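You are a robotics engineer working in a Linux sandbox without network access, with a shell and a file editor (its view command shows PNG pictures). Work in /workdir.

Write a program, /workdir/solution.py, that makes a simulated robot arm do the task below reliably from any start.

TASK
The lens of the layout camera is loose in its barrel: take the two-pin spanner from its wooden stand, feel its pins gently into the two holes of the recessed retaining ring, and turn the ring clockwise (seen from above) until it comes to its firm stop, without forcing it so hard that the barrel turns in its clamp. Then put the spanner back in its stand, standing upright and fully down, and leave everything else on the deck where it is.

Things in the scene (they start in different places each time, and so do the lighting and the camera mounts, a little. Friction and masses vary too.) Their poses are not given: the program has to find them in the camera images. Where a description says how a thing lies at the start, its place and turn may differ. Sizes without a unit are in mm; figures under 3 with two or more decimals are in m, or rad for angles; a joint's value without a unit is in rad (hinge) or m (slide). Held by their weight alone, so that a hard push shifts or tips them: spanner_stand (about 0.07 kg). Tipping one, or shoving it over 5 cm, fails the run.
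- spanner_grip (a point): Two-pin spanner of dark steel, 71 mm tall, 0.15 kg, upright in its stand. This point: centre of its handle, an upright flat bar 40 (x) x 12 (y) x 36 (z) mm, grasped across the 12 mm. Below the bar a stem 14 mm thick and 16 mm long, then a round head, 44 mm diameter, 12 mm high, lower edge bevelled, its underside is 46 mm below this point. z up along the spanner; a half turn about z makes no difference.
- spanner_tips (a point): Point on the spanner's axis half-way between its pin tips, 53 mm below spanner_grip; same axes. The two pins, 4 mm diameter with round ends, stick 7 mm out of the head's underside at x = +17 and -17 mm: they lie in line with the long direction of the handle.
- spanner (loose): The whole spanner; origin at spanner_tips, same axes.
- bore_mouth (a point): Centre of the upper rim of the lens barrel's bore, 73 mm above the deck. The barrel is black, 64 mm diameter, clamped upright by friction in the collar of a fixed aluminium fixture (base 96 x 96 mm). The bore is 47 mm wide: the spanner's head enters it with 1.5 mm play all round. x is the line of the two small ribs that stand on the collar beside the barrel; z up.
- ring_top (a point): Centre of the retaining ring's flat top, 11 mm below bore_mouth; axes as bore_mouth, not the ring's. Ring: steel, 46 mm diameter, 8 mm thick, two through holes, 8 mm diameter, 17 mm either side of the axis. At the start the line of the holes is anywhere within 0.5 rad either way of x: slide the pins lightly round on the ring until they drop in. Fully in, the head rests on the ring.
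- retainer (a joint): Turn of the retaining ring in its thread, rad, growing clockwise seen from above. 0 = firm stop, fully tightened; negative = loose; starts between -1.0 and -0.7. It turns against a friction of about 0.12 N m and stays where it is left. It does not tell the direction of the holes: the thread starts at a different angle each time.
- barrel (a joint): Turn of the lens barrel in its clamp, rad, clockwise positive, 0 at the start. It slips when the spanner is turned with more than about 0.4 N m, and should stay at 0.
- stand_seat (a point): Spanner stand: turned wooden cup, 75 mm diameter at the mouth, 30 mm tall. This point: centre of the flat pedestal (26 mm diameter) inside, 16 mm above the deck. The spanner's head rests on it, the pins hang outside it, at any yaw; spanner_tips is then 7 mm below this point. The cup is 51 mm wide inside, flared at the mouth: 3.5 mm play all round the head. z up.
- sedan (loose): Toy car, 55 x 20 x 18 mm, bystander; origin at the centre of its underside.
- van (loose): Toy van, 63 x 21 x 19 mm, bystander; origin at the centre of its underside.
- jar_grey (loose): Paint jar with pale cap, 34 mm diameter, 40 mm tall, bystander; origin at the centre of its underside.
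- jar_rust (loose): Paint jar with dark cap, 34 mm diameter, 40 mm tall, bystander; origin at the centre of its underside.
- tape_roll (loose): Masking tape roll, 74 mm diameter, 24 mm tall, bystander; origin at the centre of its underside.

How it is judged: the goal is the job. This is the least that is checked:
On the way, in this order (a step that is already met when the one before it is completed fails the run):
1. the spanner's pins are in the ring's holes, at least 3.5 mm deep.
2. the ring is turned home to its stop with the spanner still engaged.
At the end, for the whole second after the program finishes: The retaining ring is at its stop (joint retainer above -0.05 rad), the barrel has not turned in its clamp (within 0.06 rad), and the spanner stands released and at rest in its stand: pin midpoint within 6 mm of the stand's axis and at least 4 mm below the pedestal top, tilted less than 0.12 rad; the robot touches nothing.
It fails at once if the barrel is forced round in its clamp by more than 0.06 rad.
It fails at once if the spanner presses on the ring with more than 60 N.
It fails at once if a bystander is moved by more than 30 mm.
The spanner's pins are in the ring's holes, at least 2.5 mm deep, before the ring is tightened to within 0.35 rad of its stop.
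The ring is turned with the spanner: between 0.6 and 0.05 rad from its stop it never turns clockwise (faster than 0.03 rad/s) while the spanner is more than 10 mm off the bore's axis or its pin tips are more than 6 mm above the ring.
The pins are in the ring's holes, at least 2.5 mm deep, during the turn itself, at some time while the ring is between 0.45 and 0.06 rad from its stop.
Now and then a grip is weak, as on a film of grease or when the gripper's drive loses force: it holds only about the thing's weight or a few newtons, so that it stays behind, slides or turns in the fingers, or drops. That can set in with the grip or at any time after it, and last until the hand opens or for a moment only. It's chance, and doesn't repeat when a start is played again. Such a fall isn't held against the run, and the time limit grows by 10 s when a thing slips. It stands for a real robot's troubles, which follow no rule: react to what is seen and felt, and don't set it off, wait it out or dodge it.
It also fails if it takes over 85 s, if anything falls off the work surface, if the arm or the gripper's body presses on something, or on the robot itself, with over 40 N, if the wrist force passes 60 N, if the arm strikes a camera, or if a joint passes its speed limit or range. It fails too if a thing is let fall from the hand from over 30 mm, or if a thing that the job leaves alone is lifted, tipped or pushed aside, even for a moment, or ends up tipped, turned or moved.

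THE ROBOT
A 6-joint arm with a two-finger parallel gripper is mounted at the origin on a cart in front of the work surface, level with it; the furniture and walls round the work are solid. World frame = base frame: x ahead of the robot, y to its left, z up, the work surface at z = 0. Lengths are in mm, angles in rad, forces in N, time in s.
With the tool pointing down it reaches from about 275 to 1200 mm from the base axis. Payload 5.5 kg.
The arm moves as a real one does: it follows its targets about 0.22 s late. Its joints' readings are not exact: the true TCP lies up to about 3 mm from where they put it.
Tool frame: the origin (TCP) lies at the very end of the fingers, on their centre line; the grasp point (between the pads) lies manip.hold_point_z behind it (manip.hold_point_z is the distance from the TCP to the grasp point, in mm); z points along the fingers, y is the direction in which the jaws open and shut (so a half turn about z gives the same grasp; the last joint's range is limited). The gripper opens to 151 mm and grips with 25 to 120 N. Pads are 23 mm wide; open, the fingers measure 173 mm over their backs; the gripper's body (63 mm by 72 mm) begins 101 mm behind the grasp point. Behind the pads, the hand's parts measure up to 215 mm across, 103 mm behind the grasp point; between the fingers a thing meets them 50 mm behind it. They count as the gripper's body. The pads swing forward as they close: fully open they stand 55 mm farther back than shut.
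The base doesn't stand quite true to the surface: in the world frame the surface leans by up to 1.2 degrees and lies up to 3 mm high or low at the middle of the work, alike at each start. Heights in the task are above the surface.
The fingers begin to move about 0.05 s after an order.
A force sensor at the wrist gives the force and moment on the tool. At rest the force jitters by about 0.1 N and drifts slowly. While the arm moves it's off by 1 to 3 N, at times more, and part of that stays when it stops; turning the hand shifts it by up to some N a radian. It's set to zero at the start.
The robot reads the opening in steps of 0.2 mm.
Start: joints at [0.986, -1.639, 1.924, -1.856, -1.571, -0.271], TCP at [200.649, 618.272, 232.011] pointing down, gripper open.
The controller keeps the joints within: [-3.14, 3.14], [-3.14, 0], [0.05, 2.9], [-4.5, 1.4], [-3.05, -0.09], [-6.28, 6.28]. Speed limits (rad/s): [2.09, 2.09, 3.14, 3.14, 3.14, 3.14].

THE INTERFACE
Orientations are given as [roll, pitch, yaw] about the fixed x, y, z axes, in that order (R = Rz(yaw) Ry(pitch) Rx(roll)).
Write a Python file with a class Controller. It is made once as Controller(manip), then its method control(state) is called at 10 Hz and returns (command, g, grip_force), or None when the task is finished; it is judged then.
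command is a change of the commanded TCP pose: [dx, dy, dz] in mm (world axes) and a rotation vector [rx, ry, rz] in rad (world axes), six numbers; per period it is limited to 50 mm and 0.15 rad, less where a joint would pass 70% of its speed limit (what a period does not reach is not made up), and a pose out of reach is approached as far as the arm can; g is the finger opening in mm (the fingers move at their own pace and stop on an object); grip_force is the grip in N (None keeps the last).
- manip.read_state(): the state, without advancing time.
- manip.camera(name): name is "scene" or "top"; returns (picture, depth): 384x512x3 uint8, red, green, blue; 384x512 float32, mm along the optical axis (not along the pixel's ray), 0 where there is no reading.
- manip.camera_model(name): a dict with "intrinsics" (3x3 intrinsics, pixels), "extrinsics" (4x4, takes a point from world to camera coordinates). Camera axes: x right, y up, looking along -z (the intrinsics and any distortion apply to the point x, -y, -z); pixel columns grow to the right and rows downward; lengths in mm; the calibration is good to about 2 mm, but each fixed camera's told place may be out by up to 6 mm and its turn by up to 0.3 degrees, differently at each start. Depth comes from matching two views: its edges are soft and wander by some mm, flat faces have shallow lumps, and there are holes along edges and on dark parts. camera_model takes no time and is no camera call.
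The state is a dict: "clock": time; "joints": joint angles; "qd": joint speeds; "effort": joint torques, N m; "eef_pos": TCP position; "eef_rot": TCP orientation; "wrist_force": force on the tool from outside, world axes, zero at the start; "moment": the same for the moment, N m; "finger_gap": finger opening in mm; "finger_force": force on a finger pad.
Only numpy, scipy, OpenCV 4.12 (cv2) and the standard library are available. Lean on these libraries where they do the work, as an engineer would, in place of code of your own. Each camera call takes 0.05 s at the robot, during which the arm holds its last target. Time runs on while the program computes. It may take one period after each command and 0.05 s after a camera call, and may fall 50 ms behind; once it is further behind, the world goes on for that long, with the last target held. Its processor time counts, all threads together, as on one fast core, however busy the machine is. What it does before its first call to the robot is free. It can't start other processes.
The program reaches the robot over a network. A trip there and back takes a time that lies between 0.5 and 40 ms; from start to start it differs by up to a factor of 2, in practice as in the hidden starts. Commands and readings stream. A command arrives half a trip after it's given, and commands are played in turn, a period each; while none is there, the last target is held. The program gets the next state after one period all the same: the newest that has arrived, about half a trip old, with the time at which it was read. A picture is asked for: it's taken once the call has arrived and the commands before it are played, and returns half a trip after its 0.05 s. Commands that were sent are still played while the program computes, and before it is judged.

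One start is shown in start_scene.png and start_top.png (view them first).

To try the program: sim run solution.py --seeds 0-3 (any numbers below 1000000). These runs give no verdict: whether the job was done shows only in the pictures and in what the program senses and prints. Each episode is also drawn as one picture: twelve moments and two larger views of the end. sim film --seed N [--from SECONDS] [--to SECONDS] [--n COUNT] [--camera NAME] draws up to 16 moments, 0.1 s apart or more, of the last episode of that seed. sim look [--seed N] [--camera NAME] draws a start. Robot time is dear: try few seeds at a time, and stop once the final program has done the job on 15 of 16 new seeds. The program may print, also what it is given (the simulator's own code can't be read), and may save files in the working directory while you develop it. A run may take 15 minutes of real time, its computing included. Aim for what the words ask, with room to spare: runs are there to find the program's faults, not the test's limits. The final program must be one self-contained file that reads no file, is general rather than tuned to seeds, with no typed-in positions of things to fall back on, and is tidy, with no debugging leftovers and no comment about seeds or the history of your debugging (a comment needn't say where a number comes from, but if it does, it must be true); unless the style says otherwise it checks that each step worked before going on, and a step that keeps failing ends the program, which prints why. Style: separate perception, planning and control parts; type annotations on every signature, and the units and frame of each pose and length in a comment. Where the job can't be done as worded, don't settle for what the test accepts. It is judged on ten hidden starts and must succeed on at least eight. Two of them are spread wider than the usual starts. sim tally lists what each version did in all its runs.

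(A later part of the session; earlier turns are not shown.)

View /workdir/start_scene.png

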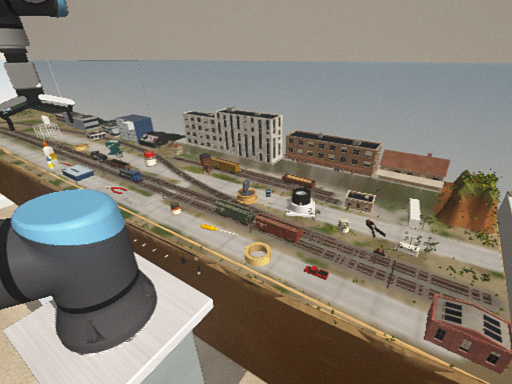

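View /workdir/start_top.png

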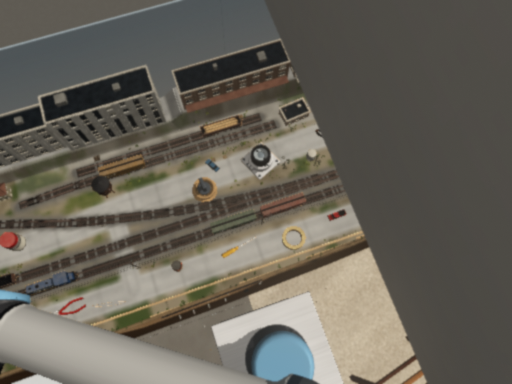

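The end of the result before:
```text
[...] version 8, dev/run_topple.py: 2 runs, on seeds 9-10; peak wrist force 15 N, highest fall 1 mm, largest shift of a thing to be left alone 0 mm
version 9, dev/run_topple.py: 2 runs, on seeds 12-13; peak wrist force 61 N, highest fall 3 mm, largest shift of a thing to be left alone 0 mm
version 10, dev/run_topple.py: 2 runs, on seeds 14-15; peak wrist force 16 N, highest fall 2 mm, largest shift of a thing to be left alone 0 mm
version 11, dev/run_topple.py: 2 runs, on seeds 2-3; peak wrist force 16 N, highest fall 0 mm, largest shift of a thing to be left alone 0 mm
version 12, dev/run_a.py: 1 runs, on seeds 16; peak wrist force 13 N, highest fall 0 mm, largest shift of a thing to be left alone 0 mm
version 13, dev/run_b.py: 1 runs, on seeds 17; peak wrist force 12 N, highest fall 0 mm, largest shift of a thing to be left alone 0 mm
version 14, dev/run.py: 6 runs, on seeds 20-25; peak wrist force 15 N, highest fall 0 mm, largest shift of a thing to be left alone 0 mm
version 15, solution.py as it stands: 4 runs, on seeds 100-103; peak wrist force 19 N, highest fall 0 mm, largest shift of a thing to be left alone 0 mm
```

```bash
cd /workdir && sim run solution.py --seeds 104-107 2>&1 | tail -60
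```

```text
seed 104: ran (49.65 s, 0.47 s of it while the program computed)
  peaks (forces smoothed over 0.04 s; joint_speed as a share of its limit): {'wrist_N': 15.17, 'joint_speed': 0.48}
  printed:
    The ring has met its stop after 0.84 rad, at 0.23 N m.
    Done: the spanner is back in its stand.
seed 105: ran (50.63 s, 0.44 s of it while the program computed)
  peaks (forces smoothed over 0.04 s; joint_speed as a share of its limit): {'wrist_N': 14.91, 'joint_speed': 0.46}
  printed:
    The ring has met its stop after 0.84 rad, at 0.22 N m.
    Done: the spanner is back in its stand.
seed 106: ran (54.31 s, 0.45 s of it while the program computed)
  peaks (forces smoothed over 0.04 s; joint_speed as a share of its limit): {'wrist_N': 15.11, 'joint_speed': 0.51}
  printed:
    The ring has met its stop after 0.93 rad, at 0.21 N m.
    Done: the spanner is back in its stand.
seed 107: ran (52.91 s, 0.5 s of it while the program computed)
  peaks (forces smoothed over 0.04 s; joint_speed as a share of its limit): {'wrist_N': 13.97, 'joint_speed': 0.6}
  printed:
    The ring has met its stop after 0.99 rad, at 0.23 N m.
    Done: the spanner is back in its stand.
seed 104 drawn, picture: /workdir/pics/film_48_104.png
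seed 105 drawn, picture: /workdir/pics/film_48_105.png
seed 106 drawn, picture: /workdir/pics/film_48_106.png
seed 107 drawn, picture: /workdir/pics/film_48_107.png
4 run
```

```bash
cd /workdir && sim run solution.py --seeds 108-111 2>&1 | tail -60
```

```text
seed 108: ran (52.38 s, 0.57 s of it while the program computed)
  peaks (forces smoothed over 0.04 s; joint_speed as a share of its limit): {'wrist_N': 13.57, 'joint_speed': 0.51}
  printed:
    The ring has met its stop after 0.89 rad, at 0.23 N m.
    Done: the spanner is back in its stand.
seed 109: ran (55.68 s, 0.5 s of it while the program computed)
  peaks (forces smoothed over 0.04 s; joint_speed as a share of its limit): {'wrist_N': 16.26, 'joint_speed': 0.5}
  printed:
    Setback: the grip does not carry the spanner.
    The ring has met its stop after 0.86 rad, at 0.24 N m.
    Done: the spanner is back in its stand.
seed 110: ran (53.16 s, 0.48 s of it while the program computed)
  peaks (forces smoothed over 0.04 s; joint_speed as a share of its limit): {'wrist_N': 11.55, 'joint_speed': 0.47}
  printed:
    The ring has met its stop after 0.99 rad, at 0.23 N m.
    Done: the spanner is back in its stand.
seed 111: ran (54.26 s, 0.5 s of it while the program computed)
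  peaks (forces smoothed over 0.04 s; joint_speed as a share of its limit): {'wrist_N': 15.81, 'joint_speed': 0.56}
  printed:
    The ring has met its stop after 0.95 rad, at 0.22 N m.
    Done: the spanner is back in its stand.
seed 108 drawn, picture: /workdir/pics/film_52_108.png
seed 109 drawn, picture: /workdir/pics/film_52_109.png
seed 110 drawn, picture: /workdir/pics/film_52_110.png
seed 111 drawn, picture: /workdir/pics/film_52_111.png
4 run
```

```bash
cd /workdir && sim run solution.py --seeds 112-115 2>&1 | tail -60; sim tally | tail -2
```

```text
seed 112: ran (57.29 s, 0.52 s of it while the program computed)
  peaks (forces smoothed over 0.04 s; joint_speed as a share of its limit): {'wrist_N': 14.8, 'joint_speed': 0.5}
  printed:
    The ring has met its stop after 0.92 rad, at 0.22 N m.
    Done: the spanner is back in its stand.
seed 113: ran (55.03 s, 0.47 s of it while the program computed)
  peaks (forces smoothed over 0.04 s; joint_speed as a share of its limit): {'wrist_N': 11.87, 'joint_speed': 0.49}
  printed:
    The ring has met its stop after 1.02 rad, at 0.25 N m.
    Done: the spanner is back in its stand.
seed 114: ran (50.01 s, 0.55 s of it while the program computed)
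  peaks (forces smoothed over 0.04 s; joint_speed as a share of its limit): {'wrist_N': 11.76, 'joint_speed': 0.53}
  printed:
    The ring has met its stop after 0.75 rad, at 0.27 N m.
    Done: the spanner is back in its stand.
seed 115: ran (54.01 s, 0.55 s of it while the program computed)
  peaks (forces smoothed over 0.04 s; joint_speed as a share of its limit): {'wrist_N': 12.1, 'joint_speed': 0.51}
  printed:
    The ring has met its stop after 0.96 rad, at 0.22 N m.
    Done: the spanner is back in its stand.
seed 112 drawn, picture: /workdir/pics/film_56_112.png
seed 113 drawn, picture: /workdir/pics/film_56_113.png
seed 114 drawn, picture: /workdir/pics/film_56_114.png
seed 115 drawn, picture: /workdir/pics/film_56_115.png
4 run
version 14, dev/run.py: 6 runs, on seeds 20-25; peak wrist force 15 N, highest fall 0 mm, largest shift of a thing to be left alone 0 mm
version 15, solution.py as it stands: 16 runs, on seeds 100-115; peak wrist force 19 N, highest fall 0 mm, largest shift of a thing to be left alone 0 mm
```

```bash
cd /workdir && python3 - <<'E'
import cv2,glob,numpy as np
for part,rng in enumerate((range(100,108),range(108,116))):
    t=[]
    for s in rng:
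        im=cv2.imread(sorted(glob.glob(f'pics/film_*_{s}.png'))[-1])
        c=im[675+90:675+330,600+130:600+450]
        c=cv2.resize(c,None,fx=1.5,fy=1.5,interpolation=cv2.INTER_CUBIC)
        cv2.putText(c,str(s),(5,22),0,.7,(0,255,255),2); t.append(c)
    t.append(np.zeros_like(t[0]))
    cv2.imwrite(f'dev/ends{part}.png',np.vstack([np.hstack(t[i:i+3]) for i in (0,3,6)]))
E
wc -l solution.py; grep -n -i -E "seed|debug|open\(|pickle|todo|^import|^from" solution.py; sed -n 1,60p solution.py
```

View /workdir/dev/ends0.png

View /workdir/dev/ends1.png

```text
1406 solution.py
12:from __future__ import annotations
14:from collections import Counter
15:from collections.abc import Callable, Generator, Sequence
16:from contextlib import suppress
17:from dataclasses import dataclass
18:from typing import Any
20:import cv2
21:import numpy as np
22:from scipy import ndimage, optimize
23:from scipy.spatial import KDTree
24:from scipy.spatial.transform import Rotation
"""Tighten the lens retaining ring with the two-pin spanner, then put the spanner back.

Units everywhere: mm, rad, s, N, N m; image positions in pixels (px).
Frames: "world" is the robot's base frame; "tool" has its origin at the TCP, z along the fingers
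and y along the jaws' travel; "spanner" has its origin at the centre of the handle, x along the
handle and z up the spanner; "barrel" has its origin at the bore mouth and z up. A pose maps
points of its own frame to its parent's.

Parts: geometry, perception (pictures -> poses), planning (poses -> hand poses), control (arm
motion and touch) and the job that runs them in turn.
"""
from __future__ import annotations

from collections import Counter
from collections.abc import Callable, Generator, Sequence
from contextlib import suppress
from dataclasses import dataclass
from typing import Any

import cv2
import numpy as np
from scipy import ndimage, optimize
from scipy.spatial import KDTree
from scipy.spatial.transform import Rotation

Array = np.ndarray
Command = tuple[Array, float, float]  # change of the TCP pose (mm, rad; world axes), opening (mm), grip (N)
Steps = Generator[Command, None, Any]  # a motion: yields one command per period, may return a result
Stage = Callable[[], Steps]  # a piece of the job; its result is the next stage
cv2.setNumThreads(1)


class Setback(Exception):
    """A step has not worked; the message says why. remedy is the stage to go on with, if it is known."""

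    def __init__(self, reason: str, remedy: Stage | None = None) -> None:
        super().__init__(reason)
        self.remedy = remedy


# ======================================== Geometry ========================================

X_AXIS, Y_AXIS, Z_AXIS = np.eye(3)


@dataclass(frozen=True)
class Pose:
    """Rigid pose: position (mm) and rotation matrix of a frame, in its parent frame."""

    pos: Array
    rot: Array

    def __matmul__(self, other: Pose) -> Pose:
        return Pose(self.apply(other.pos), self.rot @ other.rot)

    def inverse(self) -> Pose:
        return Pose(-self.rot.T @ self.pos, self.rot.T)

    def apply(self, points: Array) -> Array:
        """Own frame -> parent frame, mm."""
```

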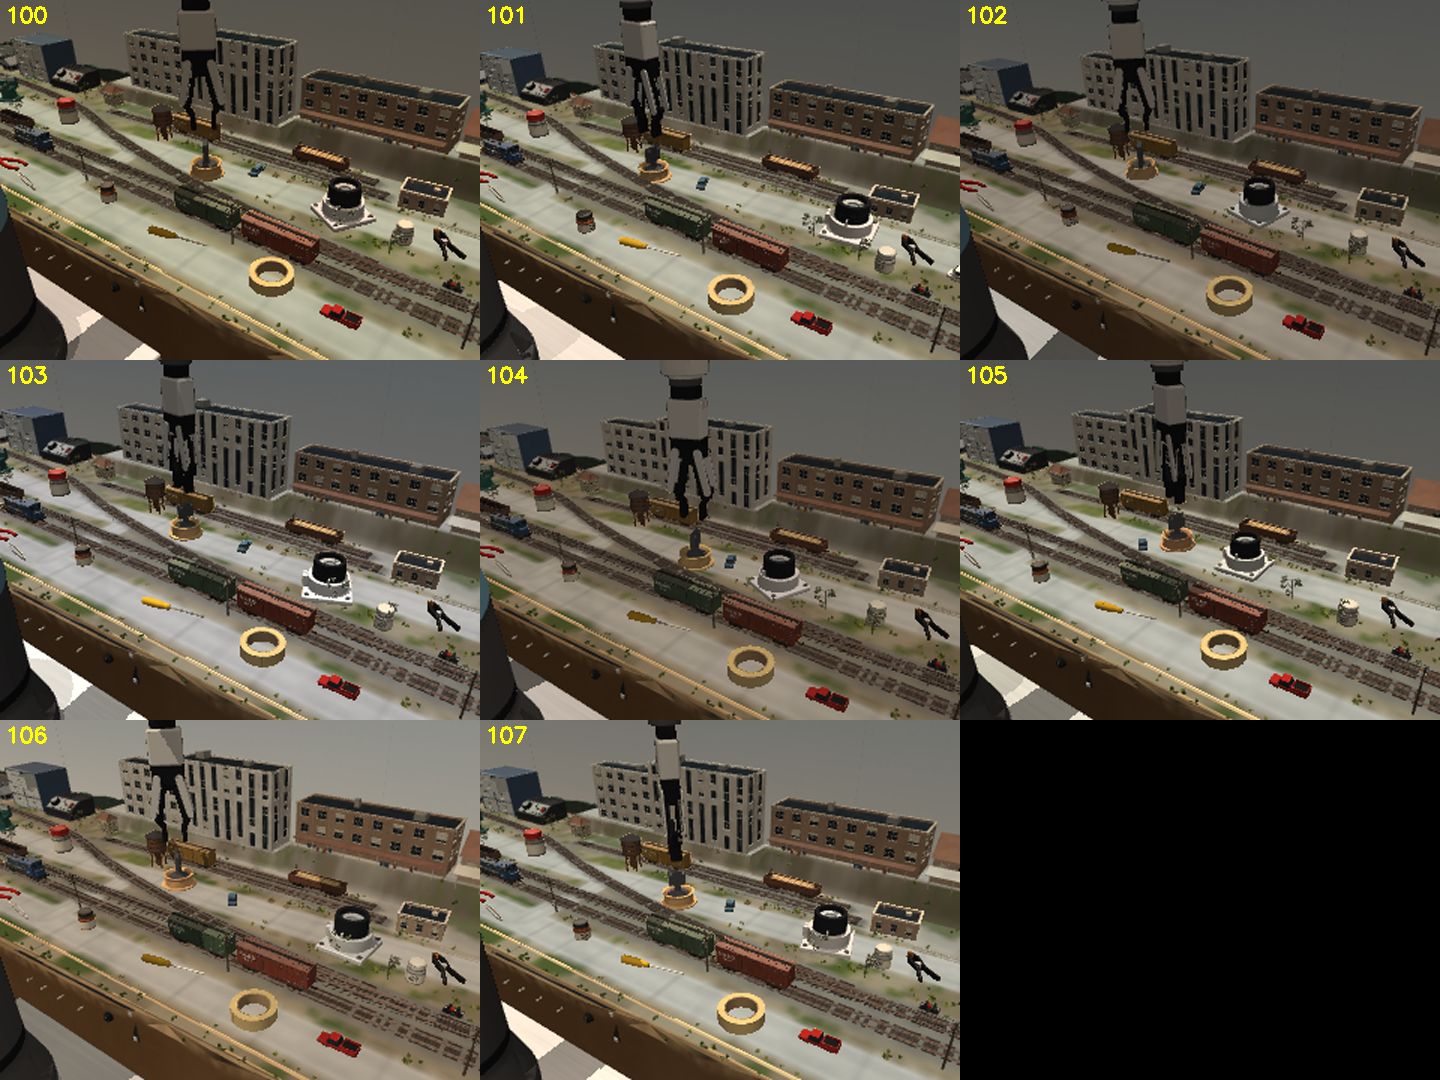

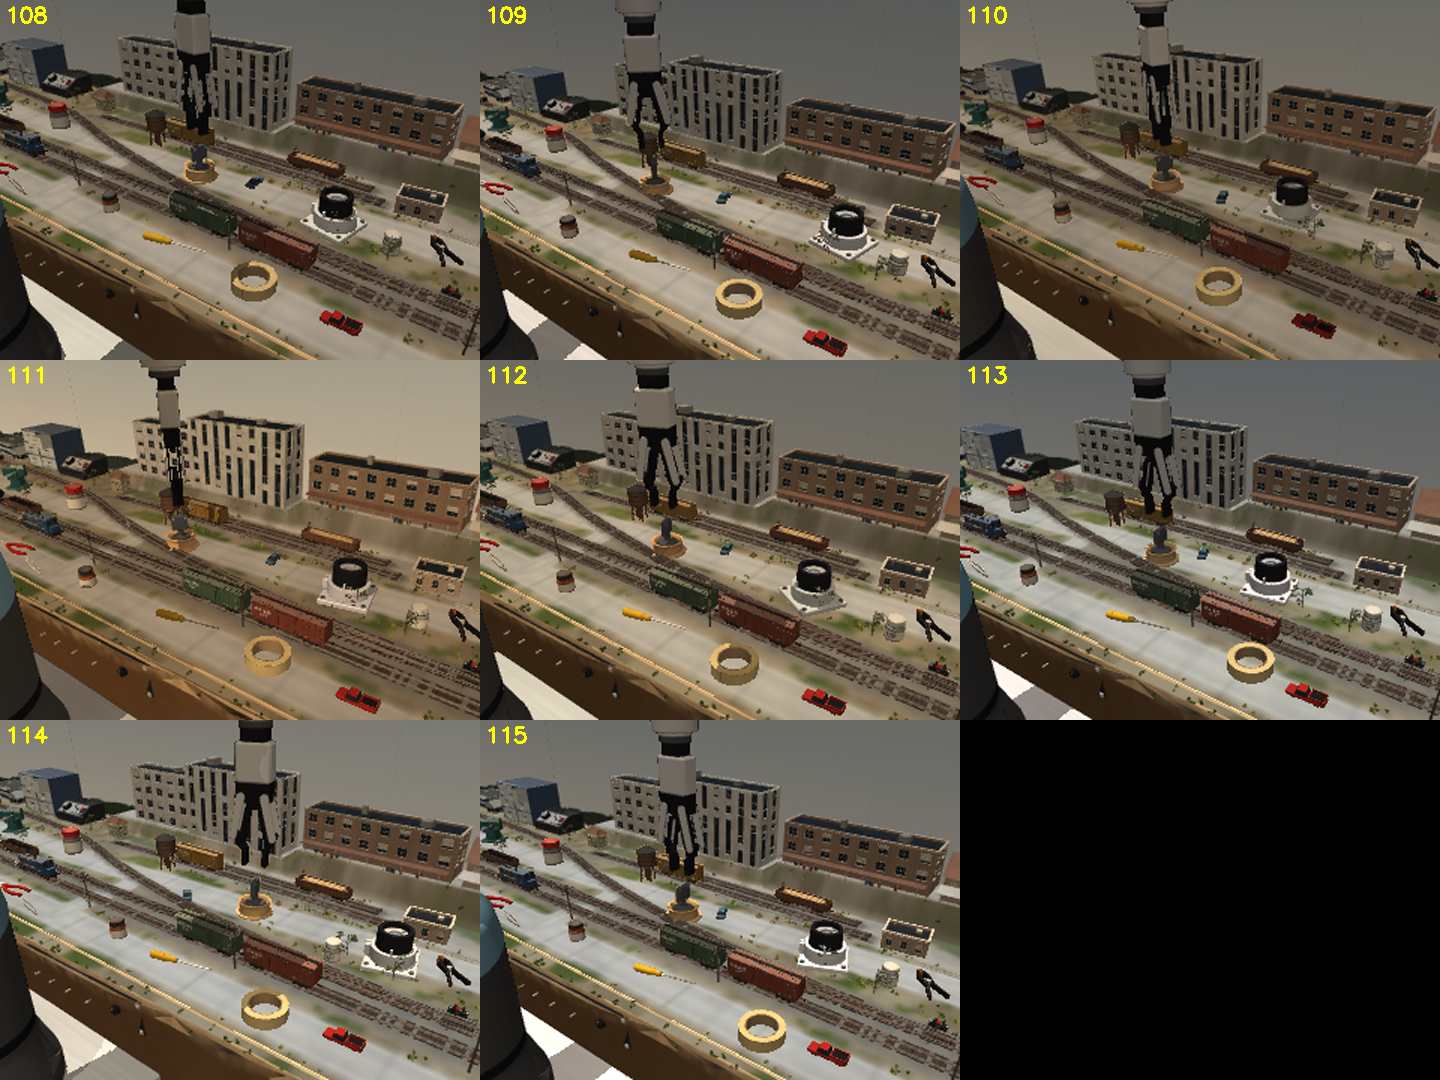

